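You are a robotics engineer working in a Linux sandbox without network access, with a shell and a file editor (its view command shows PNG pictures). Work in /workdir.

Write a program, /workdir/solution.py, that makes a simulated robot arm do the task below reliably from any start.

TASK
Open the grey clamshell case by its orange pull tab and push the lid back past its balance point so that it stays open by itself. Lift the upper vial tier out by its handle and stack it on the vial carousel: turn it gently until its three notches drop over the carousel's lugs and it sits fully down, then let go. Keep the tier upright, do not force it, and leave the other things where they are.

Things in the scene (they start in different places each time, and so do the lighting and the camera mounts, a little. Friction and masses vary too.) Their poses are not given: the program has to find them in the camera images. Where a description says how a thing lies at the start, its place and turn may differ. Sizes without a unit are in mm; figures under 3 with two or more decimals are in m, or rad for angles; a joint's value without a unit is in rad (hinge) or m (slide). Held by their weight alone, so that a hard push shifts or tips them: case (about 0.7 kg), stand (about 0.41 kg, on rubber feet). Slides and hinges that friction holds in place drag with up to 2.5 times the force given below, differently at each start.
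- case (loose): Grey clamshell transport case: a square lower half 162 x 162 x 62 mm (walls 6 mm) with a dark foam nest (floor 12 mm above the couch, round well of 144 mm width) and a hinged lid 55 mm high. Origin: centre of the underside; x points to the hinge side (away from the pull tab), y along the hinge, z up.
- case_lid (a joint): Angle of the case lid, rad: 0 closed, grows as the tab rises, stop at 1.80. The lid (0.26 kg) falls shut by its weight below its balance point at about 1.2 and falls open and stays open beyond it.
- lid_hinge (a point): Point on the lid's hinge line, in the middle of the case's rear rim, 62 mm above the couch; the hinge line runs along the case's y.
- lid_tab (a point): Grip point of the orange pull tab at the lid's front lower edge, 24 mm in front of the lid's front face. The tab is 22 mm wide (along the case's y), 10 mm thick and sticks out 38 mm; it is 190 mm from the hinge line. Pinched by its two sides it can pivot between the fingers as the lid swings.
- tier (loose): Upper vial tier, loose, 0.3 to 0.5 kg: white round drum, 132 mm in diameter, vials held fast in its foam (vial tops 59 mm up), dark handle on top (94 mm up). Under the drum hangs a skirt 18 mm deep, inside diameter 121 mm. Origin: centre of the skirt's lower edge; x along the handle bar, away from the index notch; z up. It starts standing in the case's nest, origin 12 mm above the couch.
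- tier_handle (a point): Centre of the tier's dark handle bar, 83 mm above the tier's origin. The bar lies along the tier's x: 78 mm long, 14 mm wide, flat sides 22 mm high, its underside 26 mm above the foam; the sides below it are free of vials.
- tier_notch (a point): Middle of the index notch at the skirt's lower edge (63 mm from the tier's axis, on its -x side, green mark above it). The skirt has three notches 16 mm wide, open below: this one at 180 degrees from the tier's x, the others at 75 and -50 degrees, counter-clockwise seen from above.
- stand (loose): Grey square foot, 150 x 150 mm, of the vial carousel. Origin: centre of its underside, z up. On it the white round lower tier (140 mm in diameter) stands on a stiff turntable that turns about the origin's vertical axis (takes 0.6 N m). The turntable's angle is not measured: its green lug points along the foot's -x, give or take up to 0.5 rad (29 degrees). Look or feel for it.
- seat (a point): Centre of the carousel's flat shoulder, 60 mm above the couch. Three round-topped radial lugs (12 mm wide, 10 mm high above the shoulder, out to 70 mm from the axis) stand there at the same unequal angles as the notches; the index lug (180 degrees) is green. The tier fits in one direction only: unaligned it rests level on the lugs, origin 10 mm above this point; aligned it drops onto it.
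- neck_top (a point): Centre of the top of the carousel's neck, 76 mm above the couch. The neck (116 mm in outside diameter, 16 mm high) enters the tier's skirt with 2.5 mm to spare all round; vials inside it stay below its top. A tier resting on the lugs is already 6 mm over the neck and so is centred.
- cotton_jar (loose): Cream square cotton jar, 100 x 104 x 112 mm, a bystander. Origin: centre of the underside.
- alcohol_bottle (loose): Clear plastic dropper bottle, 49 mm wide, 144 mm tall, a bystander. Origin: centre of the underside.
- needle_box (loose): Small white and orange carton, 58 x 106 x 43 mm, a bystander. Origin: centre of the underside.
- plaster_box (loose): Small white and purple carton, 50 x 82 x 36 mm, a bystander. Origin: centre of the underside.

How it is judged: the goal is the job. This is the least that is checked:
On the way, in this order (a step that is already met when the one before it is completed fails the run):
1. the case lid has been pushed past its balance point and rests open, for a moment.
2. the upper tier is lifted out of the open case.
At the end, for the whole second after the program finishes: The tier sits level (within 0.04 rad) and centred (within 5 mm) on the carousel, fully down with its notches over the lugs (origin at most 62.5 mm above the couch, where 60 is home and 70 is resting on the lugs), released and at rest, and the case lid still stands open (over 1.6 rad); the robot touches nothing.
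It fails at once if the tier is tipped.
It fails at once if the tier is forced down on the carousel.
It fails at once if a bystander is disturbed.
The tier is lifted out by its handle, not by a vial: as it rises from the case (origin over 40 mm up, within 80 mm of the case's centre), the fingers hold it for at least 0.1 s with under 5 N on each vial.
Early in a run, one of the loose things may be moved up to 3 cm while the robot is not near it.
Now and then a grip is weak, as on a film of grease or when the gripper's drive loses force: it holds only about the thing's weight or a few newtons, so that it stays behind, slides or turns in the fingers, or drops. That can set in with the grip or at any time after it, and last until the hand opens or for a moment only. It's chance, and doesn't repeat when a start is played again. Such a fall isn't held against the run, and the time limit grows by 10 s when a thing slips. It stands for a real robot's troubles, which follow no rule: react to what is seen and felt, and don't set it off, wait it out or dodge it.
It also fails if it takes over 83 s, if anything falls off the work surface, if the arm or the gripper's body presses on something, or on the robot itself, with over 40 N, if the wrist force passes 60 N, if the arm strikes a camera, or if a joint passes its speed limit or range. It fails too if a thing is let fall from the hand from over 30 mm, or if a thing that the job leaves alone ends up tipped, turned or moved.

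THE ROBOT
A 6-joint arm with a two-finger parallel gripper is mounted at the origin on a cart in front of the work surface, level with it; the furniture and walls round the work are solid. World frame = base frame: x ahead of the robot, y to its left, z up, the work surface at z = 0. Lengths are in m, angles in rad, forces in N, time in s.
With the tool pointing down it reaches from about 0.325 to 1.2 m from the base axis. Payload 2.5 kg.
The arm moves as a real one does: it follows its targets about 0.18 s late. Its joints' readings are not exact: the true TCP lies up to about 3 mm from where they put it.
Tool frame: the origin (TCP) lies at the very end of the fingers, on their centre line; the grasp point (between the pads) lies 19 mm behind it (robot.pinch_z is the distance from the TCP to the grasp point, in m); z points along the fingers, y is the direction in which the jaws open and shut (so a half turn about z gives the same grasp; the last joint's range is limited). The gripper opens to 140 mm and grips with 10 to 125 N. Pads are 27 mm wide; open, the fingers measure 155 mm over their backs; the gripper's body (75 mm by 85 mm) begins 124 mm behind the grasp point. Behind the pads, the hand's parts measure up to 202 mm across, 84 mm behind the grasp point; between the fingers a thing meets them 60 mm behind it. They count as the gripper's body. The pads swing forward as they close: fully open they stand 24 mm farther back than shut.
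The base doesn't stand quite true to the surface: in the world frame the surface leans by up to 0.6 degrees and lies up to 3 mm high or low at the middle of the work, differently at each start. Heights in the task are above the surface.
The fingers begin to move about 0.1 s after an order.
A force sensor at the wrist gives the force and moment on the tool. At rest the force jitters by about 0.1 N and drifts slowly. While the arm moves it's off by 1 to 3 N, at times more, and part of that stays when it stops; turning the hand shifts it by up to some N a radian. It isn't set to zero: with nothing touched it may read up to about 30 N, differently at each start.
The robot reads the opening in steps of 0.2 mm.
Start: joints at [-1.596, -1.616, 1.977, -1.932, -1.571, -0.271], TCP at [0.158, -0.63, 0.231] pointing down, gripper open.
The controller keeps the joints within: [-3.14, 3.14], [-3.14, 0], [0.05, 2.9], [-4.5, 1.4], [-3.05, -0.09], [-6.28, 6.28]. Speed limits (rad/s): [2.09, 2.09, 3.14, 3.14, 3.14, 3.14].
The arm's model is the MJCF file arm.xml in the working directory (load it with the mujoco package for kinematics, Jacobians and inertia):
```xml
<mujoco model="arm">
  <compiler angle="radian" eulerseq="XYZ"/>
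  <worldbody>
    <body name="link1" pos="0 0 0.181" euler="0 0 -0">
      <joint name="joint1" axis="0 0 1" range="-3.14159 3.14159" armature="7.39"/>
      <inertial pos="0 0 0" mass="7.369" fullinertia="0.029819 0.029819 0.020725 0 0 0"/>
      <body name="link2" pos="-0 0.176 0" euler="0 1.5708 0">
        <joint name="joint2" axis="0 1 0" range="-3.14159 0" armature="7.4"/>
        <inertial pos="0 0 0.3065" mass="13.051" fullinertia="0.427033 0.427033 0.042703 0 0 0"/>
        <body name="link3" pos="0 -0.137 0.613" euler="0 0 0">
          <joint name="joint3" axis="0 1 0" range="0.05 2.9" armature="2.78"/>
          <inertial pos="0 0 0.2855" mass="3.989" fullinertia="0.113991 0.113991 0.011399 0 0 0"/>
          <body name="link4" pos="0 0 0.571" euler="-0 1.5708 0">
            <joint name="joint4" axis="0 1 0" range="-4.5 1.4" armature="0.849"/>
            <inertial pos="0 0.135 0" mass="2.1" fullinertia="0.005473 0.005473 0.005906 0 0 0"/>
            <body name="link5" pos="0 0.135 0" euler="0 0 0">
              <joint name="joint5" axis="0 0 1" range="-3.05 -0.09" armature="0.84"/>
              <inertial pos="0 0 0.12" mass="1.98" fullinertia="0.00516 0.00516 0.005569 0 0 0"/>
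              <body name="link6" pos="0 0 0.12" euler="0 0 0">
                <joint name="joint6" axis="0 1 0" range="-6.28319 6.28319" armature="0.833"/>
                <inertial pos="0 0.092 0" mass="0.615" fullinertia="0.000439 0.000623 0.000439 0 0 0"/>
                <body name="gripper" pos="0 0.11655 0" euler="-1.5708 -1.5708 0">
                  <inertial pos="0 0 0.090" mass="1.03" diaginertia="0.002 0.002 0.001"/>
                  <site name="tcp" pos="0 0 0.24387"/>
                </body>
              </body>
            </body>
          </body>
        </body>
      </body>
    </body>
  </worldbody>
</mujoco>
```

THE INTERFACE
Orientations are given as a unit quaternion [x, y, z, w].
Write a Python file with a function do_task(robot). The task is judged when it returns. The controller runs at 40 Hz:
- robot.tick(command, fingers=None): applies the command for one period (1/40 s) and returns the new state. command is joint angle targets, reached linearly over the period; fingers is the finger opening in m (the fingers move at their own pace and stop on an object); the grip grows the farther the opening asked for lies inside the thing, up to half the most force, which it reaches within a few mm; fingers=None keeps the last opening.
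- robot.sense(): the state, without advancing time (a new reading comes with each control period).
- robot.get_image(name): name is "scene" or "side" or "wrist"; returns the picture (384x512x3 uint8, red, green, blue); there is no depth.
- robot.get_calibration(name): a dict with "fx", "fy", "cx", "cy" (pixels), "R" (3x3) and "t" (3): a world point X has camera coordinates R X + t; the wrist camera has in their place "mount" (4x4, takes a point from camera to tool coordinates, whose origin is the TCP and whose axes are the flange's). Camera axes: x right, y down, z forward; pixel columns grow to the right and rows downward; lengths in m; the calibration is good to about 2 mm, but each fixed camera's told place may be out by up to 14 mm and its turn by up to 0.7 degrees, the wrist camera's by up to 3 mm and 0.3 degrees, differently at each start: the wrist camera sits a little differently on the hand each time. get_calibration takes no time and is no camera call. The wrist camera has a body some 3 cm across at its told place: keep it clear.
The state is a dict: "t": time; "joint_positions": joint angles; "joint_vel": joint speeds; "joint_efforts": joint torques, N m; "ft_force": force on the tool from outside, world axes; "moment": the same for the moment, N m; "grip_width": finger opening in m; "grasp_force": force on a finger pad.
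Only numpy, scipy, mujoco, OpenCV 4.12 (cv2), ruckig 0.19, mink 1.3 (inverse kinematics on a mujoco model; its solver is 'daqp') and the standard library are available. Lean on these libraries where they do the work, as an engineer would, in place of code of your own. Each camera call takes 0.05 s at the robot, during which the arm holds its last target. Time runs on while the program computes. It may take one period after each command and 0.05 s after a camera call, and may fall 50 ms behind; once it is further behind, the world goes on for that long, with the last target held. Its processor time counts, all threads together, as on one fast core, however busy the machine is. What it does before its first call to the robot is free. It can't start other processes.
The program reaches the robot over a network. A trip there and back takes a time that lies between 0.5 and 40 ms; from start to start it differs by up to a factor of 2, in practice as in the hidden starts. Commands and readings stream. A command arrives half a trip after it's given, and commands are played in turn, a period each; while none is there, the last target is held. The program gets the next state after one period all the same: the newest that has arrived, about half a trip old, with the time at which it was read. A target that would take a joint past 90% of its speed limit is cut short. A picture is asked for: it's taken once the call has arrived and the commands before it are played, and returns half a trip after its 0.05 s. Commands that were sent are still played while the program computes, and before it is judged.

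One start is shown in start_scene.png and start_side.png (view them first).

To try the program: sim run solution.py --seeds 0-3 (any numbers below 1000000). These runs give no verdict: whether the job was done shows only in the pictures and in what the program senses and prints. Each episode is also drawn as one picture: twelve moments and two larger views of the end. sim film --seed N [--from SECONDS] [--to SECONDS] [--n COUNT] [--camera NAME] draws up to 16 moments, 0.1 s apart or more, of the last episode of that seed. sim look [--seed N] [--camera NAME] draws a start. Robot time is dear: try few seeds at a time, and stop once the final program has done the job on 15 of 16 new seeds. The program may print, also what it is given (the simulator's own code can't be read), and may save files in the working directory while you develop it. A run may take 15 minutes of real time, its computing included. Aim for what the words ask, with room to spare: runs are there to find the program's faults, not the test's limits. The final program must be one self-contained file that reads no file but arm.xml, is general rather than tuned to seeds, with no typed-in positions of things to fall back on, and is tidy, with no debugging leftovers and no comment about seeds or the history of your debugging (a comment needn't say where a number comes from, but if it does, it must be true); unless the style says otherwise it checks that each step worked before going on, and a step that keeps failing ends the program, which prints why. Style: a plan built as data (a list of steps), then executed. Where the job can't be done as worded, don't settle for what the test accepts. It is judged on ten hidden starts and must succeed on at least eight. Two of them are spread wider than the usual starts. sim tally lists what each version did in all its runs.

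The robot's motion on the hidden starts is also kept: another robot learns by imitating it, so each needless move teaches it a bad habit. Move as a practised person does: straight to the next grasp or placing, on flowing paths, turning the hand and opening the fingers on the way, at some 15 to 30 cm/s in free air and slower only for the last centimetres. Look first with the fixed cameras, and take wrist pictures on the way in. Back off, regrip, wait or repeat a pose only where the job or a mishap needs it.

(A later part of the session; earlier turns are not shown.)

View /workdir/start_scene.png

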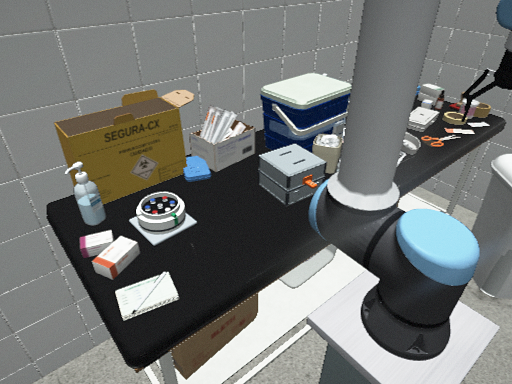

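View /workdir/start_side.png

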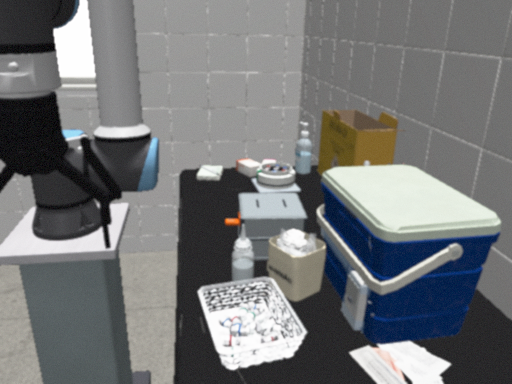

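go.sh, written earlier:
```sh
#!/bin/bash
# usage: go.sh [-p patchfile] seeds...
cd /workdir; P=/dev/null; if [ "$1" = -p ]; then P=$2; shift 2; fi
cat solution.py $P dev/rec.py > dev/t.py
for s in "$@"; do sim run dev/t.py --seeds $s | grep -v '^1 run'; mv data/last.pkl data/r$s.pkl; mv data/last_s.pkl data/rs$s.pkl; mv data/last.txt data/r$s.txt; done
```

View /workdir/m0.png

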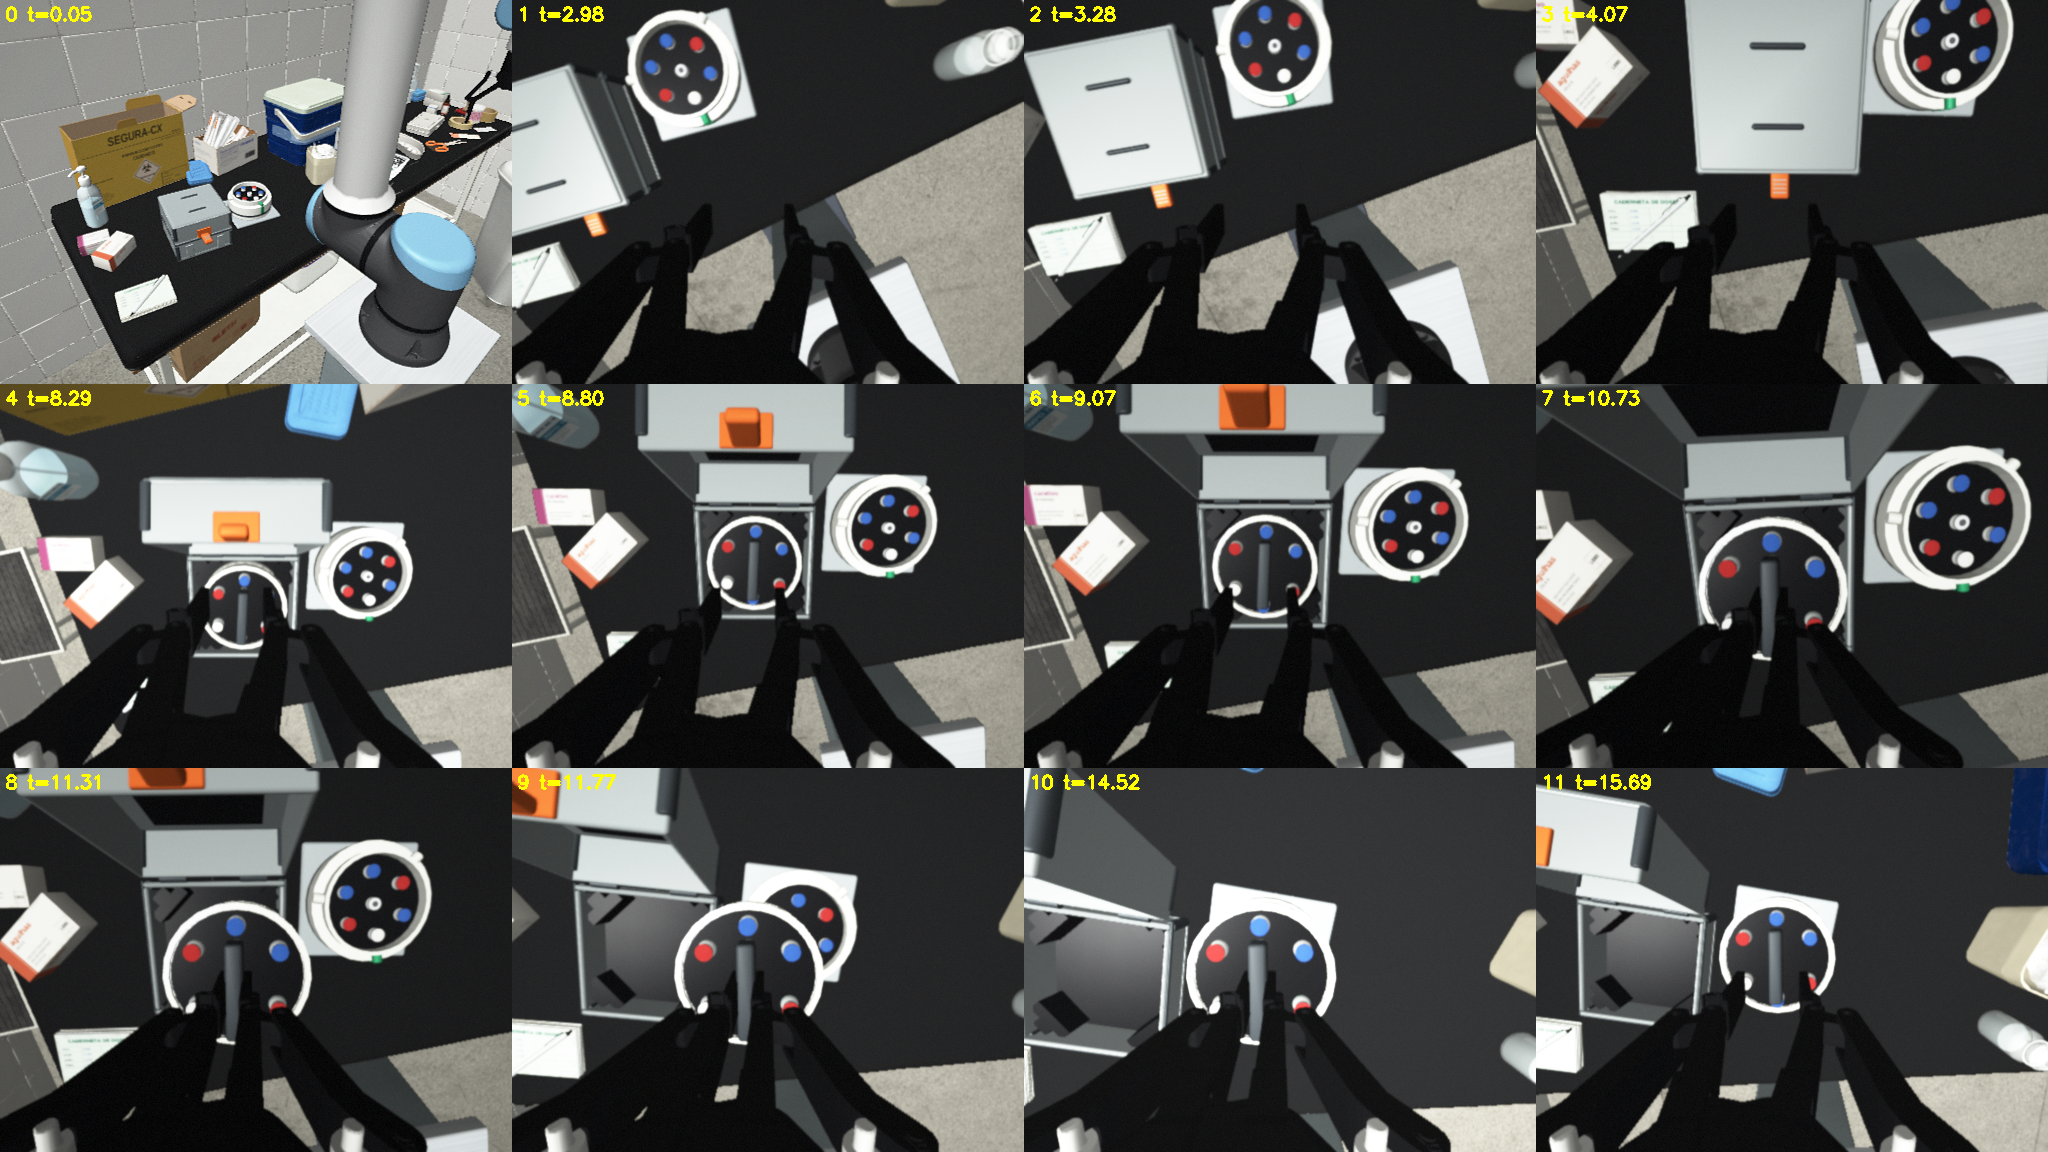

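```bash
cd /workdir; python - <<'E'
s=open('solution.py').read()
def rep(a,b):
    global s
    assert s.count(a)==1,a
    s=s.replace(a,b)
rep("""        best = np.minimum(gaps.min(2), tolerance).sum(1).argmin()
""","""        # With a cap hidden the pattern fits a half turn round as well: lean to the expected turn.
        lean = 0.15 * tolerance * np.abs(np.angle(turn * np.exp(-1j * near[3])))
        best = (np.minimum(gaps.min(2), tolerance).sum(1) + lean).argmin()
""")
rep("        if seen.sum() < 3:\n","        if seen.sum() < (3 if self.hand is not None else 4):\n")
rep("import itertools\n","import itertools\nfrom collections import Counter\n")
rep("FREE_SPEED, LID_SPEED, FEEL_SPEED = 0.29, 0.2, 0.012","FREE_SPEED, LID_SPEED, APPROACH_SPEED = 0.29, 0.2, 0.18\nFEEL_SPEED, LANDING_SPEED = 0.011, 0.005")
rep("LID_RELEASE, LID_STOP = 1.75, 1.8","LID_SURELY_FALLS, LID_RELEASE, LID_STOP = 0.8, 1.75, 1.8")
rep("""SEATED = 0.0035  # a tier found less than this above the seat is down
TOUCH = 2.0  # force that counts as contact
""","""SEATED = 0.004  # a tier found less than this above the seat is down
TOUCH, BUMP = 1.5, 15.0  # forces that count as a felt contact, and as a collision
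FIRM_GRIP = 25.0
LUG_TORQUE = 0.45  # a turn that meets this moment is pushing on the lugs
""")
rep("HANDLE_WIDTH, HANDLE_OPENING, HANDLE_CLAMP = 0.014, 0.045, 0.008","HANDLE_WIDTH, HANDLE_OPENING, HANDLE_CLAMP = 0.014, 0.045, 0.008\nHANDLE_CAGE = 0.0148  # the bar can slide between the fingers but turns with them")
rep("""    SLIPPED = np.array([0.008, 0.0003, 0.015, 0.003, 0.03, 0.0])
""","""    SLIPPED = np.array([0.008, 0.0003, 0.015, 0.003, 0.03, 0.0])
    CAGED = np.array([0.002, 0.001, 0.008, 0.05, 0.003, 0.003])
""")
rep("""    @property
    def command(self):""","""    @property
    def wrench(self):
        return np.r_[self.state["ft_force"], self.state["moment"]]

    @property
    def command(self):""")
rep("""    def stop(self):
        self.base, self.strokes = self.command, []
""","""    def stop(self):
        self.base, self.strokes = self.command, []

    def stop_short(self):
        \"\"\"Stop where the hand is now, not where it would follow to.\"\"\"
        self.base, self.strokes = self.base + difference(self.hand, self.base), []
""")
i=s.index("    def guard_grip(")
s=s[:i]+'''    def guard_grip(self, clamp, what, least_force=0.0):
        """From now on, break off when the fingers close on nothing or lose their force."""
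        def guard():
            state = self.arm.state
            require(state["grasp_force"] > 0.3 or state["grip_width"] > clamp + 0.002, f"the {what} slipped out")
            require(state["grasp_force"] >= least_force, f"the grip on the {what} is weak")
        self.arm.guard = guard

    def guard_bumps(self):
        """From now on, break off when the hand runs into something."""
        arm, free = self.arm, self.arm.wrench[:3]

        def guard():
            if np.linalg.norm(arm.wrench[:3] - free) > BUMP:
                arm.stop_short()
                arm.base[2] += 0.003
                raise StepFailed("the hand ran into something")
        arm.guard = guard

    def open_fingers(self, opening):
        arm = self.arm
        arm.guard, arm.fingers = None, opening
        require(arm.wait(lambda: arm.state["grip_width"] > opening - 0.016, 1.0), "the fingers did not open")

    def close_in(self, name, target, heights):
        """Go down to the pose target(), correcting it from a picture of the thing at each height."""
        arm = self.arm
        self.guard_bumps()
        for height in (None, *heights):
            if height:
                arm.run(until=lambda: arm.command[2] - arm.goal[2] < height)
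                self.see(name, "stand")
            miss = difference(target(), arm.goal)
            if np.linalg.norm(miss[:2]) > 0.012 or np.abs(miss[3:]).max() > 0.4:  # too much to mend on the way
                arm.stop()
                arm.aim(target())
                arm.run(early=0.3)
            arm.glide(target(), APPROACH_SPEED, 0.45)
        require(self.known.sightings[name], f"the wrist camera does not see the {name}")
        arm.arrive(within=0.004)
        arm.guard = None

    def feel_down(self, expected):
        """Lower slowly toward the hand height expected until something bears the tier.

        Returns the force and moment of that contact.
        """
        arm, readings = self.arm, [self.arm.wrench]

        def contact():
            return arm.wrench - np.median(readings[-16:-4] or readings, axis=0)

        def touched():
            readings.append(arm.wrench)
            return contact()[2] > TOUCH

        while not touched() and arm.command[2] > expected - 0.006:
            arm.base[2] -= DT * (FEEL_SPEED if arm.command[2] > expected + 0.002 else LANDING_SPEED)
            arm.tick()
        arm.stop_short()
        arm.base[2] += 0.001  # a brief order the other way brakes the lagging arm
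        for _ in range(2):
            arm.tick()
        arm.base[2] -= 0.001
        return contact()


# ------------------------------------------------------------------------------------- steps

def find_with_fixed_cameras(job):
    area = job.REACH_CENTRE, job.REACH_RADIUS
    for camera in ("scene", "side"):
        if "case" not in job.known or "stand" not in job.known:
            view = job.arm.look(camera)
            found = {"case": view.find_shut_lid(*area), "stand": view.find_caps(STAND_CAPS, *area, 0.007)}
            for name, sighting in found.items():
                if sighting and name not in job.known:
                    job.known.set(name, sighting.rough, Tracker.STANDING)


def survey(job):
    """Find the case, and if possible the carousel, roughly."""
    find_with_fixed_cameras(job)
    require("case" in job.known, "the case is not in view")


def way_round_base(start, end):
    """A path from start to end, bowed outward if the straight one passes close to the robot's base."""
    middle = (start[:2] + end[:2]) / 2
    bow = pose(*middle * max(0.42 / np.linalg.norm(middle) - 1, 0))
    return lambda s: s * difference(end, start) + 4 * s * (1 - s) * bow


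def reach_tab(job):
    """Sweep over to the tab and down round it, correcting from wrist pictures on the way."""
    arm, known = job.arm, job.known
    arm.fingers = TAB_OPENING
    above = job.hand_at_tab(0.0)
    above[2] = np.clip(arm.goal[2], above[2] + 0.08, above[2] + 0.15)
    arm.follow(way_round_base(arm.goal, above))
    for distance in (0.15, 0.075):
        if job.distance_left() > distance:
            arm.run(until=lambda: job.distance_left() < distance)
            job.see("case", "stand")
            arm.aim(job.hand_at_tab(0.0))
    if not known.sightings["case"]:
        arm.run()
        require("case" in job.see("case")[1], "the wrist camera does not see the shut lid")
    job.close_in("case", lambda: job.hand_at_tab(0.0), heights=(0.095,))


def pinch_tab(job):
    arm = job.arm
    arm.fingers = TAB_PINCH
    arm.wait(lambda: arm.state["grip_width"] < TAB_PINCH + 0.002, 0.7)
    require(arm.state["grip_width"] < TAB_PINCH + 0.004, "the fingers closed on something other than the tab")
    require(arm.wait(lambda: arm.state["grasp_force"] > 0.5, 0.2), "there is no tab between the fingers")


def swing_lid(job):
    """Lead the tab round the hinge almost to the stop, and let the lid settle there."""
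    arm = job.arm
    job.guard_grip(TAB_PINCH, "tab")
    arc = CubicSpline(np.linspace(0, 1, 12), [job.hand_at_tab(a) for a in np.linspace(0, LID_RELEASE, 12)])
    arm.follow(lambda s: arc(s) - arc(0), LID_SPEED, 0.5)
    arm.arrive(within=0.008)
    job.open_fingers(HANDLE_OPENING)


def leave_lid(job):
    """Draw back over the case, checking that the lid stays open."""
    arm, known = job.arm, job.known
    if "stand" in known:
        known.loosen("stand", Tracker.SHOVED)
    nest = compose(known["case"], pose(z=NEST_FLOOR))
    known.set("tier", nest, Tracker.STANDING)
    arm.fingers = HANDLE_OPENING
    arm.glide(pose(*nest[:2], arm.goal[2], nest[3]))
    arm.run(until=lambda: job.distance_left() < 0.045)
    require(job.lid_stands_open(job.see("stand")[0]), "the lid is not open")


def reach_handle(job):
    """Come down round the handle bar, correcting from wrist pictures on the way."""
    job.close_in("tier", job.hand_at_handle, heights=(0.135, 0.085))


def grip_handle(job):
    arm = job.arm
    arm.fingers = HANDLE_CLAMP
    firm = arm.wait(lambda: arm.state["grasp_force"] > FIRM_GRIP and arm.state["grip_width"] < HANDLE_WIDTH, 0.6)
    job.known.set("held", pose(z=-HANDLE_GRIP), Tracker.GRIPPED)
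    require(firm, "the fingers have no firm hold of the handle")


def lift_tier(job):
    """Lift straight up, and see that the tier has come along before it goes anywhere else."""
    arm, known = job.arm, job.known
    job.guard_grip(HANDLE_CLAMP, "tier", least_force=FIRM_GRIP / 2)
    tier = known["tier"]
    rise = max(known["case"][2] + CARRY_HEIGHT - tier[2], 0.035) + TIER_RADIUS * np.hypot(*tier[4:])
    arm.shift(pose(z=rise), APPROACH_SPEED, 0.5)
    arm.run(until=lambda: arm.goal[2] - arm.command[2] < 0.3 * rise)
    require("held" in job.see("held", "stand")[1], "the tier is not seen in the hand")
    require(known["held"][2] > -HANDLE_GRIP - 0.006, "the tier is sliding out of the fingers")


def way_round_lid(job, start, end):
    """A level path from start to end, bowed as much as keeps the tier clear of the open lid."""
    case = frame(job.known["case"])
    step, away = difference(end, start), pose(*-case[:2, 0])
    for bow in np.arange(0, 0.1, 0.01):
        def path(s):
            return s * step + 4 * s * (1 - s) * bow * away
        points = transform(np.linalg.inv(case), (start + path(np.linspace(0, 1, 21)[:, None]))[:, :3])[:, :2]
        gaps = np.linalg.norm(points - np.clip(points, OPEN_LID_LOW, OPEN_LID_HIGH), axis=1)
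        if gaps.min() >= min(TIER_RADIUS + 0.018, gaps[0] - 0.002, gaps[-1] - 0.002):
            break
    return path


def carry_tier(job):
    """Carry the tier over the carousel, turning its notches to the lugs, and down to the neck."""
    arm, known = job.arm, job.known
    job.guard_grip(HANDLE_CLAMP, "tier")
    require("stand" in known, "the carousel has not been found")
    arm.follow(way_round_lid(job, arm.goal, job.hand_at_seat(CARRY_HEIGHT - SEAT)))
    for distance in (0.23, 0.16, 0.09):
        if job.distance_left() > distance:
            arm.run(until=lambda: job.distance_left() < distance)
            job.see("held", "stand")
            arm.glide(job.hand_at_seat(CARRY_HEIGHT - SEAT), accel=0.4)
    require(known.sightings["stand"], "the wrist camera has not seen the carousel")
    arm.run(until=lambda: job.distance_left() < 0.02)
    require("held" in job.see("held")[1], "the tier is not seen in the hand")
    arm.glide(job.hand_at_seat(NECK_HEIGHT + 0.004), speed=0.08, accel=0.4)
    arm.run()


def lower_tier(job):
    """Lower the tier over the neck by feel. If its skirt lands on the neck, move it toward that spot."""
    arm = job.arm
    job.guard_grip(HANDLE_CLAMP, "tier")
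    for _ in range(3):
        contact = job.feel_down(job.hand_at_seat()[2])
        job.see("held")
        if job.from_seat(job.held_tier())[2] < (LUG_HEIGHT + NECK_HEIGHT) / 2:
            return
        (fx, fy, _), (mx, my, _) = contact[:3], contact[3:]
        drop = SENSOR_HEIGHT + HANDLE_GRIP
        toward = np.array([-my - drop * fx, mx - drop * fy])
        arm.shift(pose(z=0.002), accel=0.2)
        arm.run(early=0.15)
        arm.shift(pose(*0.0025 * toward / np.linalg.norm(toward)), accel=0.2)
        arm.arrive()
    raise StepFailed("the tier does not go over the neck")


def turn_tier_in(job):
    """If the tier rests on the lugs, ease the grip and turn it to and fro until it drops."""
    arm, known = job.arm, job.known
    if job.from_seat(job.held_tier())[2] < SEATED:
        return

    def dropped():
        known.loosen("held", Tracker.CAGED)
        return "held" in job.see("held")[1] and job.from_seat(job.held_tier())[2] < SEATED

    def blocked():
        return abs(arm.wrench[5] - free[5]) > LUG_TORQUE

    arm.guard, arm.fingers = None, HANDLE_CAGE
    arm.wait(lambda: False, 0.3)
    middle, free = arm.goal, arm.wrench
    for turn in (0.2, -0.2, 0.5, -0.5):
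        arm.glide(middle + pose(yaw=turn), speed=0.04, accel=0.2)
        while arm.strokes:
            if dropped() or arm.wait(blocked, 0.1):
                arm.stop_short()
                return
    raise StepFailed("the notches do not drop over the lugs")


def let_go(job):
    """Release, rise clear, and see that the tier sits on the carousel and the lid is still open."""
    arm, known = job.arm, job.known
    known.set("tier", job.held_tier(), Tracker.STANDING)
    job.open_fingers(HANDLE_OPENING)
    arm.shift(pose(z=0.07))
    arm.run()
    require("tier" in job.see("tier")[1], "the tier is not seen on the carousel")
    require(job.is_seated(known["tier"]), "the tier does not sit fully down")


# -------------------------------------------------------------------------------- recoveries

def clear_the_view(job):
    """The arm may be hiding the case: swing it toward the middle of the couch."""
    arm = job.arm
    vantage = job.REACH_CENTRE + pose(-0.15, 0.0, 0.28)
    arm.follow(way_round_base(arm.goal, arm.goal + 0.7 * difference(vantage, arm.goal)))
    arm.run()
    job.see("case", "stand")
    return "survey"


def look_at_lid(job):
    """Let go of the tab and see which way the lid has fallen."""
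    arm, known = job.arm, job.known
    job.open_fingers(TAB_OPENING)
    known.loosen("case", Tracker.SHOVED)
    if arm.hand[2] < job.hand_at_tab(LID_SURELY_FALLS)[2]:
        return "reach tab"
    arm.glide(compose(known["case"], pose(x=-0.03, z=0.245)))
    arm.run()
    for _ in range(6):
        view, seen = job.see("case")
        if seen:
            return "reach tab"
        if job.lid_stands_open(view):
            return "leave lid"
        arm.wait(lambda: False, 0.25)
    del known.sightings["case"]
    return "survey"


def find_tier_again(job):
    """Open the hand, rise to a clear view and find the tier where it has come to rest."""
    arm, known = job.arm, job.known
    job.open_fingers(HANDLE_OPENING)
    guess = pose(*arm.hand[:2], 0.035, arm.hand[3])
    for height in (0.2, 0.27):
        arm.glide(compose(pose(*guess[:2], 0.0, guess[3]), pose(x=-0.04, z=height)))
        arm.arrive(within=0.005)
        view = arm.look()
        sighting = view.find_caps(TIER_CAPS, guess, 0.2, 0.007)
        if sighting:
            known.set("tier", sighting.rough, Tracker.FALLEN)
            if known.update("tier", view, sighting):
                break
    else:
        raise StepFailed("the tier is nowhere to be seen standing")
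    if np.hypot(*known["tier"][4:]) < 0.08:  # too little to tell from level
        known.set("tier", known["tier"] * [1, 1, 1, 1, 0, 0], Tracker.STANDING + pose(z=0.004))
        known.update("tier", view, sighting)
    if "stand" in known and job.is_seated(known["tier"]):
        return None
    arm.glide(job.hand_at_handle(above=0.1))
    arm.run(early=0.3)
    return "reach handle"


def set_down_and_regrip(job):
    """Put the tier back where it was taken from, if it has come along, and open for a new grip."""
    arm, known = job.arm, job.known
    if arm.state["grasp_force"] > 0.3 and "held" in job.see("held")[1]:
        rest = known["tier"][2] - known["held"][2]
        arm.shift(pose(z=min(rest + 0.006 - arm.goal[2], 0)), speed=0.1, accel=0.5)
        arm.run()
        job.feel_down(rest)
    job.open_fingers(HANDLE_OPENING)
    known.loosen("tier", Tracker.SHOVED)
    if "tier" not in job.see("tier")[1]:
        return find_tier_again(job)
    return "reach handle"


def look_at_carousel(job):
    """Draw the tier aside, if it is still in the hand, for a clear look at the carousel."""
    arm, known = job.arm, job.known
    if arm.state["grasp_force"] <= 0.3:
        return find_tier_again(job)
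    find_with_fixed_cameras(job)
    require("stand" in known, "the carousel is not in view")
    aside = compose(job.hand_at_seat(CARRY_HEIGHT - SEAT), pose(x=-0.095))
    arm.shift(pose(z=aside[2] - arm.goal[2]))
    arm.run(early=0.15)
    arm.follow(way_round_lid(job, arm.goal, aside))
    arm.arrive(within=0.003)
    known.loosen("stand", Tracker.SHOVED)
    known.loosen("held", Tracker.SLIPPED)
    job.see("held", "stand")
    return "carry tier"


# -------------------------------------------------------------------------------------- plan

@dataclass
class Step:
    name: str
    act: Callable  # raises StepFailed if it did not work
    recover: Callable  # then puts things right and names the step to go on with (None: job done)


PLAN = [
    Step("survey", survey, clear_the_view),
    Step("reach tab", reach_tab, look_at_lid),
    Step("pinch tab", pinch_tab, look_at_lid),
    Step("swing lid", swing_lid, look_at_lid),
    Step("leave lid", leave_lid, look_at_lid),
    Step("reach handle", reach_handle, find_tier_again),
    Step("grip handle", grip_handle, set_down_and_regrip),
    Step("lift tier", lift_tier, set_down_and_regrip),
    Step("carry tier", carry_tier, look_at_carousel),
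    Step("lower tier", lower_tier, look_at_carousel),
    Step("turn tier in", turn_tier_in, find_tier_again),
    Step("let go", let_go, find_tier_again),
]


def do_task(robot):
    job, failures = Job(robot), Counter()
    position = {step.name: i for i, step in enumerate(PLAN)} | {None: len(PLAN)}
    i = 0
    while i < len(PLAN):
        step = PLAN[i]
        try:
            step.act(job)
            i += 1
        except StepFailed as failure:
            print(f"{job.arm.state['t']:.1f} s, {step.name}: {failure}")
            job.arm.guard = None
            job.arm.stop()
            failures[step.name] += 1
            try:
                require(failures[step.name] < MAX_TRIES, f"it has failed {MAX_TRIES} times")
                i = position[step.recover(job)]
            except StepFailed as reason:
                print(f"Giving up at '{step.name}': {reason}")
                return
    offset = 1000 * job.from_seat(job.known["tier"])
    print(f"Done: the tier is seen {np.hypot(*offset[:2]):.1f} mm off centre, {offset[2]:.1f} mm above the seat")
'''
rep("from scipy.spatial","from scipy.interpolate import CubicSpline\nfrom scipy.spatial")
rep("""    def lid_stands_open(""","""    def is_seated(self, tier):
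        offset = self.from_seat(tier)
        return np.hypot(*offset[:2]) < 0.006 and abs(offset[2]) < SEATED

    def lid_stands_open(""")
rep("see that the tier sits on the carousel and the lid is still open.","see that the tier sits on the carousel.")
open('solution.py','w').write(s)
E
dev/go.sh 0 1 4 5; cat data/r{0,1,4,5}.txt
```

```text
seed 0: ran (17.09 s)
  peaks (forces smoothed over 0.04 s; joint_speed as a share of its limit): {'wrist_N': 9.02, 'joint_speed': 0.4}
  printed:
    Done: the tier is seen 0.5 mm off centre, -0.1 mm above the seat
seed 0 drawn, picture: /workdir/pics/film_22_0.png
seed 1: ran (17.58 s)
  peaks (forces smoothed over 0.04 s; joint_speed as a share of its limit): {'wrist_N': 10.1, 'joint_speed': 0.3}
  printed:
    Done: the tier is seen 2.6 mm off centre, 0.5 mm above the seat
seed 1 drawn, picture: /workdir/pics/film_23_1.png
seed 4: ran (16.87 s)
  peaks (forces smoothed over 0.04 s; joint_speed as a share of its limit): {'wrist_N': 10.29, 'joint_speed': 0.37}
  printed:
    Done: the tier is seen 0.6 mm off centre, 0.1 mm above the seat
seed 4 drawn, picture: /workdir/pics/film_24_4.png
seed 5: ran (16.54 s)
  peaks (forces smoothed over 0.04 s; joint_speed as a share of its limit): {'wrist_N': 11.22, 'joint_speed': 0.31}
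  printed:
    Done: the tier is seen 0.9 mm off centre, -0.2 mm above the seat
seed 5 drawn, picture: /workdir/pics/film_25_5.png
survey t=0.00
reach tab t=0.06
  im1 t=2.79 stand n=3 ok=1 [ 568.  -141.5    3.4  -24.9    0.     0. ] cam [ 0.  -0.1  0.9  0.   0.  -0.3 -0. ]
  im2 t=3.08 case  n=2 ok=1 [560.5 148.7   0.2 -53.9   0.   -0.1] cam [ 0.1 -0.1  0.9  0.   0.1 -0.3 -0.2]
  im2 t=3.08 stand n=3 ok=1 [ 568.  -140.     2.9  -23.6   -0.1    0.5] cam [-0.1  0.4  0.9  0.4  0.3 -0.7 -0.4]
  im3 t=3.77 case  n=2 ok=1 [559.9 141.    1.6 -56.4   2.9  -0. ] cam [  0.5  -0.8   1.   -0.3   1.3   0.8 -11.5]
pinch tab t=4.54
swing lid t=4.84
leave lid t=7.29
  im4 t=8.01 stand n=5 ok=1 [ 572.  -159.5    2.7  -23.4   -1.3    2.6] cam [  0.3  -0.8   0.9   0.3   2.3  -0.2 -11.4]
reach handle t=8.01
  im5 t=8.54 tier  n=3 ok=1 [ 559.   142.9   16.5 -156.3    3.     0.1] cam [  0.3  -1.    1.4   0.3   2.4   0.  -11.2]
  im5 t=8.54 stand n=5 ok=1 [ 571.9 -159.6    2.4  -23.    -1.7    3.4] cam [  0.1  -1.1   1.3  -0.    2.6  -0.3 -10.3]
  im6 t=8.81 tier  n=3 ok=1 [ 558.8  143.    16.5 -155.5    3.3   -0. ] cam [  0.1  -1.1   1.3  -0.    2.6  -0.4 -10.2]
  im6 t=8.81 stand n=3 ok=1 [ 571.7 -159.5    2.3  -22.7   -1.6    3.5] cam [  0.2  -1.1   1.3   0.1   2.5  -0.6 -10.1]
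grip handle t=9.56
lift tier t=9.81
  im7 t=10.54 held  n=3 ok=1 [ -0.1  -0.1 -63.3   1.9   0.6   0. ] cam [ -0.5  -1.2   1.5   0.1   2.4  -0.5 -10.1]
carry tier t=10.54
  im8 t=11.18 held  n=3 ok=1 [ -0.1  -0.1 -63.3   2.3   1.2  -0.2] cam [ -0.5  -1.2   1.5   0.1   2.3  -0.4 -10.1]
  im8 t=11.18 stand n=5 ok=1 [ 571.9 -158.6    2.2  -22.9   -2.1    4.8] cam [-0.5 -1.3  1.5  0.3  2.5 -0.3 -9.7]
  im9 t=11.44 held  n=3 ok=1 [ -0.   -0.1 -63.2   2.3   1.8  -0.4] cam [-0.5 -1.3  1.5  0.3  2.4 -0.2 -9.7]
  im9 t=11.44 stand n=5 ok=1 [ 572.1 -158.2    2.4  -23.5   -2.3    5.8] cam [-0.4 -1.4  1.4  0.7  2.1  0.2 -8.1]
  im10 t=11.68 held  n=3 ok=1 [  0.2  -0.1 -63.2   2.    2.3  -0.7] cam [-0.4 -1.5  1.5  0.7  2.   0.2 -8.2]
  im10 t=11.68 stand n=5 ok=1 [ 571.9 -158.3    2.4  -23.7   -2.3    5.4] cam [-0.5 -1.4  1.5  1.2  2.4  0.1 -8.6]
  im11 t=11.99 held  n=3 ok=1 [  0.2  -0.1 -63.2   1.6   2.9  -0.9] cam [-0.5 -1.4  1.5  1.2  2.3  0.2 -8.6]
lower tier t=12.72
  im12 t=14.66 held  n=3 ok=1 [  0.1  -0.1 -63.2   1.5   3.5  -1.2] cam [-0.5 -1.5  1.5  1.1  2.2  0.3 -8.6]
turn tier in t=14.66
let go t=14.66
  im13 t=15.79 tier  n=3 ok=1 [ 571.5 -158.3   62.4  -26.2   -0.8    5.1] cam [-0.5 -1.4  1.3  1.1  2.2  0.3 -8.6]
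survey t=0.00
reach tab t=0.06
  im2 t=2.03 case  n=2 ok=1 [ 542.9 -163.4   -3.6  192.8    0.7    0. ] cam [-0.   0.2 -0.9 -0.1 -0.4  0.4 -0.1]
  im3 t=2.74 case  n=2 ok=1 [ 541.9 -173.    -1.7  186.6    4.7    0.1] cam [ 2.6 -1.2 -0.7 -1.3  1.4  1.8 -9.4]
pinch tab t=3.52
swing lid t=3.82
leave lid t=6.27
reach handle t=6.97
  im5 t=7.48 tier  n=4 ok=1 [ 541.9 -175.6   13.7  290.2    4.4   -0. ] cam [ 2.6 -1.3 -0.  -1.3  1.4  1.9 -9.2]
  im6 t=7.77 tier  n=4 ok=1 [ 542.  -175.7   14.8  292.     4.4   -0.9] cam [ 2.6 -1.6  0.1 -1.3  1.3  1.6 -8.6]
grip handle t=8.52
lift tier t=8.77
  im7 t=9.51 held  n=3 ok=1 [ -0.3  -0.1 -64.4   2.1   0.7  -0.1] cam [ 2.3 -1.5  0.  -1.   1.1  1.6 -8.7]
carry tier t=9.51
  im8 t=10.47 held  n=3 ok=1 [ -0.3  -0.1 -64.3   2.4   1.3  -0.4] cam [ 2.4 -1.5  0.  -1.1  0.9  1.7 -8.7]
  im8 t=10.47 stand n=3 ok=1 [494.3 198.1   0.  376.5   0.4  -0.1] cam [ 2.4 -1.5  0.1 -1.1  0.8  1.8 -8.7]
  im9 t=10.65 held  n=3 ok=1 [ -0.4  -0.1 -64.3   2.7   1.9  -0.8] cam [ 2.4 -1.5  0.1 -1.1  0.6  1.9 -8.7]
  im9 t=10.65 stand n=5 ok=1 [494.4 197.8   0.7 378.3   1.4  -0.1] cam [ 2.4 -1.4  0.2 -1.1  0.5  2.2 -8.7]
  im10 t=10.93 held  n=3 ok=1 [ -0.3  -0.1 -64.4   2.8   2.6  -1. ] cam [ 2.5 -1.4  0.2 -1.2  0.4  2.4 -8.8]
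  im10 t=10.93 stand n=4 ok=1 [494.4 198.1   0.9 379.    1.7   0.2] cam [ 2.5 -1.4  0.2 -1.4  0.2  2.5 -8.6]
  im11 t=11.27 held  n=3 ok=1 [ -0.3  -0.1 -64.4   3.2   3.3  -1.3] cam [ 2.5 -1.4  0.2 -1.5  0.   2.7 -8.6]
lower tier t=11.99
  im12 t=12.51 held  n=3 ok=1 [ -0.3  -0.1 -64.4   3.4   3.9  -1.4] cam [ 2.5 -1.4  0.2 -1.5 -0.1  2.8 -8.6]
  im13 t=15.14 held  n=3 ok=1 [ -0.4  -0.1 -64.4   3.4   4.7  -1.6] cam [ 2.6 -1.4  0.2 -1.5 -0.2  3.  -8.6]
turn tier in t=15.14
let go t=15.14
  im14 t=16.28 tier  n=3 ok=1 [493.6 200.6  61.6 378.4   4.8   0.1] cam [ 2.6 -1.4  0.1 -1.5 -0.2  3.1 -8.6]
survey t=0.00
reach tab t=0.05
  im1 t=2.98 case  n=2 ok=1 [ 592.8  174.    -2.9 -207.7    0.2   -0. ] cam [ 0.   0.2 -0.7 -0.1 -0.4  0.1 -0.1]
  im1 t=2.98 stand n=5 ok=1 [530.7 -18.1   2.9 127.7  -0.3  -0. ] cam [ 0.   0.1 -0.1 -0.1 -0.3 -0.1 -0.1]
  im2 t=3.26 case  n=2 ok=1 [ 592.7  172.6   -3.5 -204.1    1.4   -0. ] cam [ 0.2 -0.3 -0.2 -0.3  0.3  0.7  0.6]
  im2 t=3.26 stand n=5 ok=1 [531.4 -18.2   3.  127.9  -0.3  -0.3] cam [ 0.1 -0.2 -0.2 -0.1 -0.   0.6  0.4]
  im3 t=3.94 case  n=2 ok=1 [ 592.4  167.6   -2.3 -204.4    3.6   -0. ] cam [ 0.6 -1.2 -0.2 -1.3  0.3  1.7 -7.7]
  im3 t=3.94 stand n=5 ok=1 [531.9 -19.    2.5 128.7   0.4  -2. ] cam [ 0.3 -0.6 -0.1 -0.6  0.8  1.5 -4.1]
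pinch tab t=4.72
swing lid t=4.99
leave lid t=7.44
  im4 t=8.14 stand n=5 ok=1 [533.1 -19.    2.5 129.9   0.4  -1.8] cam [ 0.3 -0.6 -0.1 -0.5  0.9  1.5 -4. ]
reach handle t=8.14
  im5 t=8.68 tier  n=3 ok=1 [ 591.5  169.5   12.5 -250.4    4.2    0. ] cam [ 0.3 -0.8  0.4 -0.5  1.   1.6 -3.9]
  im5 t=8.68 stand n=5 ok=1 [532.6 -18.9   2.  129.    0.6  -1.5] cam [ 0.3 -1.   0.3 -0.3  1.3  1.5 -3.1]
  im6 t=8.93 tier  n=3 ok=1 [ 591.7  169.4   13.1 -251.     4.4   -0.2] cam [ 0.3 -1.1  0.4 -0.3  1.2  1.5 -3. ]
  im6 t=8.93 stand n=5 ok=1 [532.5 -18.9   1.9 129.    0.6  -1.5] cam [ 0.3 -1.2  0.3 -0.2  1.3  1.3 -2.8]
grip handle t=9.68
lift tier t=9.93
  im7 t=10.66 held  n=3 ok=1 [ -0.1  -0.  -63.2   2.    0.5  -0.1] cam [ 0.2 -1.3  0.5 -0.1  1.2  1.4 -2.8]
  im7 t=10.66 stand n=5 ok=1 [532.6 -18.8   1.6 128.7   0.6  -1.2] cam [ 0.2 -1.5  0.5 -0.1  1.1  1.3 -2.4]
carry tier t=10.66
  im8 t=11.13 held  n=3 ok=1 [  0.1  -0.  -63.1   2.5   1.2  -0.4] cam [ 0.2 -1.5  0.5 -0.1  1.   1.3 -2.5]
  im8 t=11.13 stand n=5 ok=1 [532.7 -18.8   1.6 128.3   0.7  -1.2] cam [ 0.2 -1.5  0.5 -0.1  1.1  1.4 -2.2]
  im9 t=11.42 held  n=3 ok=1 [  0.1  -0.  -63.    2.8   1.8  -0.7] cam [ 0.2 -1.5  0.5 -0.1  1.   1.5 -2.2]
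  im9 t=11.42 stand n=4 ok=1 [532.7 -18.8   1.6 127.9   0.8  -1.2] cam [ 0.2 -1.5  0.5  0.2  1.1  1.5 -1.9]
  im10 t=11.69 held  n=3 ok=1 [  0.1  -0.1 -63.    2.7   2.3  -0.9] cam [ 0.2 -1.5  0.5  0.1  1.   1.6 -1.9]
lower tier t=12.42
  im11 t=14.45 held  n=3 ok=1 [  0.1  -0.1 -63.    2.8   2.9  -1.3] cam [ 0.2 -1.5  0.5  0.1  0.9  1.6 -1.9]
turn tier in t=14.45
let go t=14.45
  im12 t=15.57 tier  n=3 ok=1 [532.5 -18.2  61.8 128.2   2.3  -1.6] cam [ 0.3 -1.5  0.4  0.   0.9  1.7 -1.9]
survey t=0.00
reach tab t=0.06
  im2 t=2.33 case  n=2 ok=1 [ 597.4 -132.9   -5.3 -108.8    0.6   -0. ] cam [ 0.   0.3 -1.3 -0.1 -0.5  0.4 -0.1]
  im3 t=3.04 case  n=2 ok=1 [ 595.8 -135.9   -5.7 -111.     0.5    0. ] cam [ 1.2  0.2 -1.4 -1.2  1.3 -0.2 -4.4]
pinch tab t=3.82
swing lid t=4.09
leave lid t=6.54
  im4 t=7.25 stand n=3 ok=1 [505.  194.8   1.1 246.1  -0.3   0.6] cam [ 1.2  0.1 -1.2 -1.1  1.6  0.  -4.3]
reach handle t=7.25
  im5 t=7.78 tier  n=3 ok=1 [ 596.8 -136.6   10.1 -155.7    0.6   -0.1] cam [ 1.2 -0.1 -0.6 -1.1  1.5  0.1 -4.1]
  im5 t=7.78 stand n=4 ok=1 [504.3 195.1   0.2 246.   -2.    0.4] cam [ 1.2 -0.3 -0.7 -1.   1.9 -0.5 -3. ]
  im6 t=8.04 tier  n=3 ok=1 [ 596.8 -136.6   10.8 -157.     0.8   -0.2] cam [ 1.2 -0.3 -0.6 -1.1  1.8 -0.5 -2.9]
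grip handle t=8.79
lift tier t=9.04
  im7 t=9.78 held  n=3 ok=1 [ -0.2  -0.2 -63.1   0.    0.5   0. ] cam [-0.3 -0.4 -0.3 -1.9  1.2 -0.7 -3.1]
carry tier t=9.78
  im8 t=10.57 held  n=3 ok=1 [ -0.3  -0.2 -63.2   0.2   1.   -0.3] cam [-0.3 -0.4 -0.3 -1.9  1.  -0.5 -3.1]
  im8 t=10.57 stand n=5 ok=1 [503.5 197.4   0.7 246.4  -2.2   2.2] cam [-0.1 -0.3 -0.1 -2.1  0.1 -2.  -5.2]
  im9 t=10.80 held  n=3 ok=1 [ -0.8  -0.1 -63.2   0.4   1.6  -0.5] cam [-0.1 -0.3 -0.1 -2.1 -0.  -1.8 -5.2]
  im9 t=10.80 stand n=5 ok=1 [504.  197.1   1.  245.5  -3.    2.3] cam [-0.1 -0.3 -0.1 -1.6  0.  -1.8 -4.8]
  im10 t=11.06 held  n=3 ok=1 [ -0.7  -0.1 -63.2   0.1   2.1  -0.9] cam [-0.1 -0.3 -0.1 -1.7 -0.1 -1.6 -4.8]
  im10 t=11.06 stand n=4 ok=1 [504.1 197.2   1.1 244.8  -3.1   2.5] cam [-0.  -0.3 -0.1 -1.5 -0.2 -1.8 -4.8]
  im11 t=11.38 held  n=3 ok=1 [ -0.8  -0.1 -63.2  -0.    2.7  -1.1] cam [-0.  -0.3 -0.1 -1.5 -0.4 -1.7 -4.8]
lower tier t=12.10
  im12 t=14.11 held  n=3 ok=1 [ -0.8  -0.1 -63.2   0.1   3.3  -1.3] cam [-0.  -0.3 -0.1 -1.6 -0.5 -1.5 -4.8]
turn tier in t=14.11
let go t=14.11
  im13 t=15.24 tier  n=3 ok=1 [503.2 197.2  61.1 244.2  -1.4   2.6] cam [ 0.  -0.2 -0.2 -1.6 -0.5 -1.5 -4.8]
```

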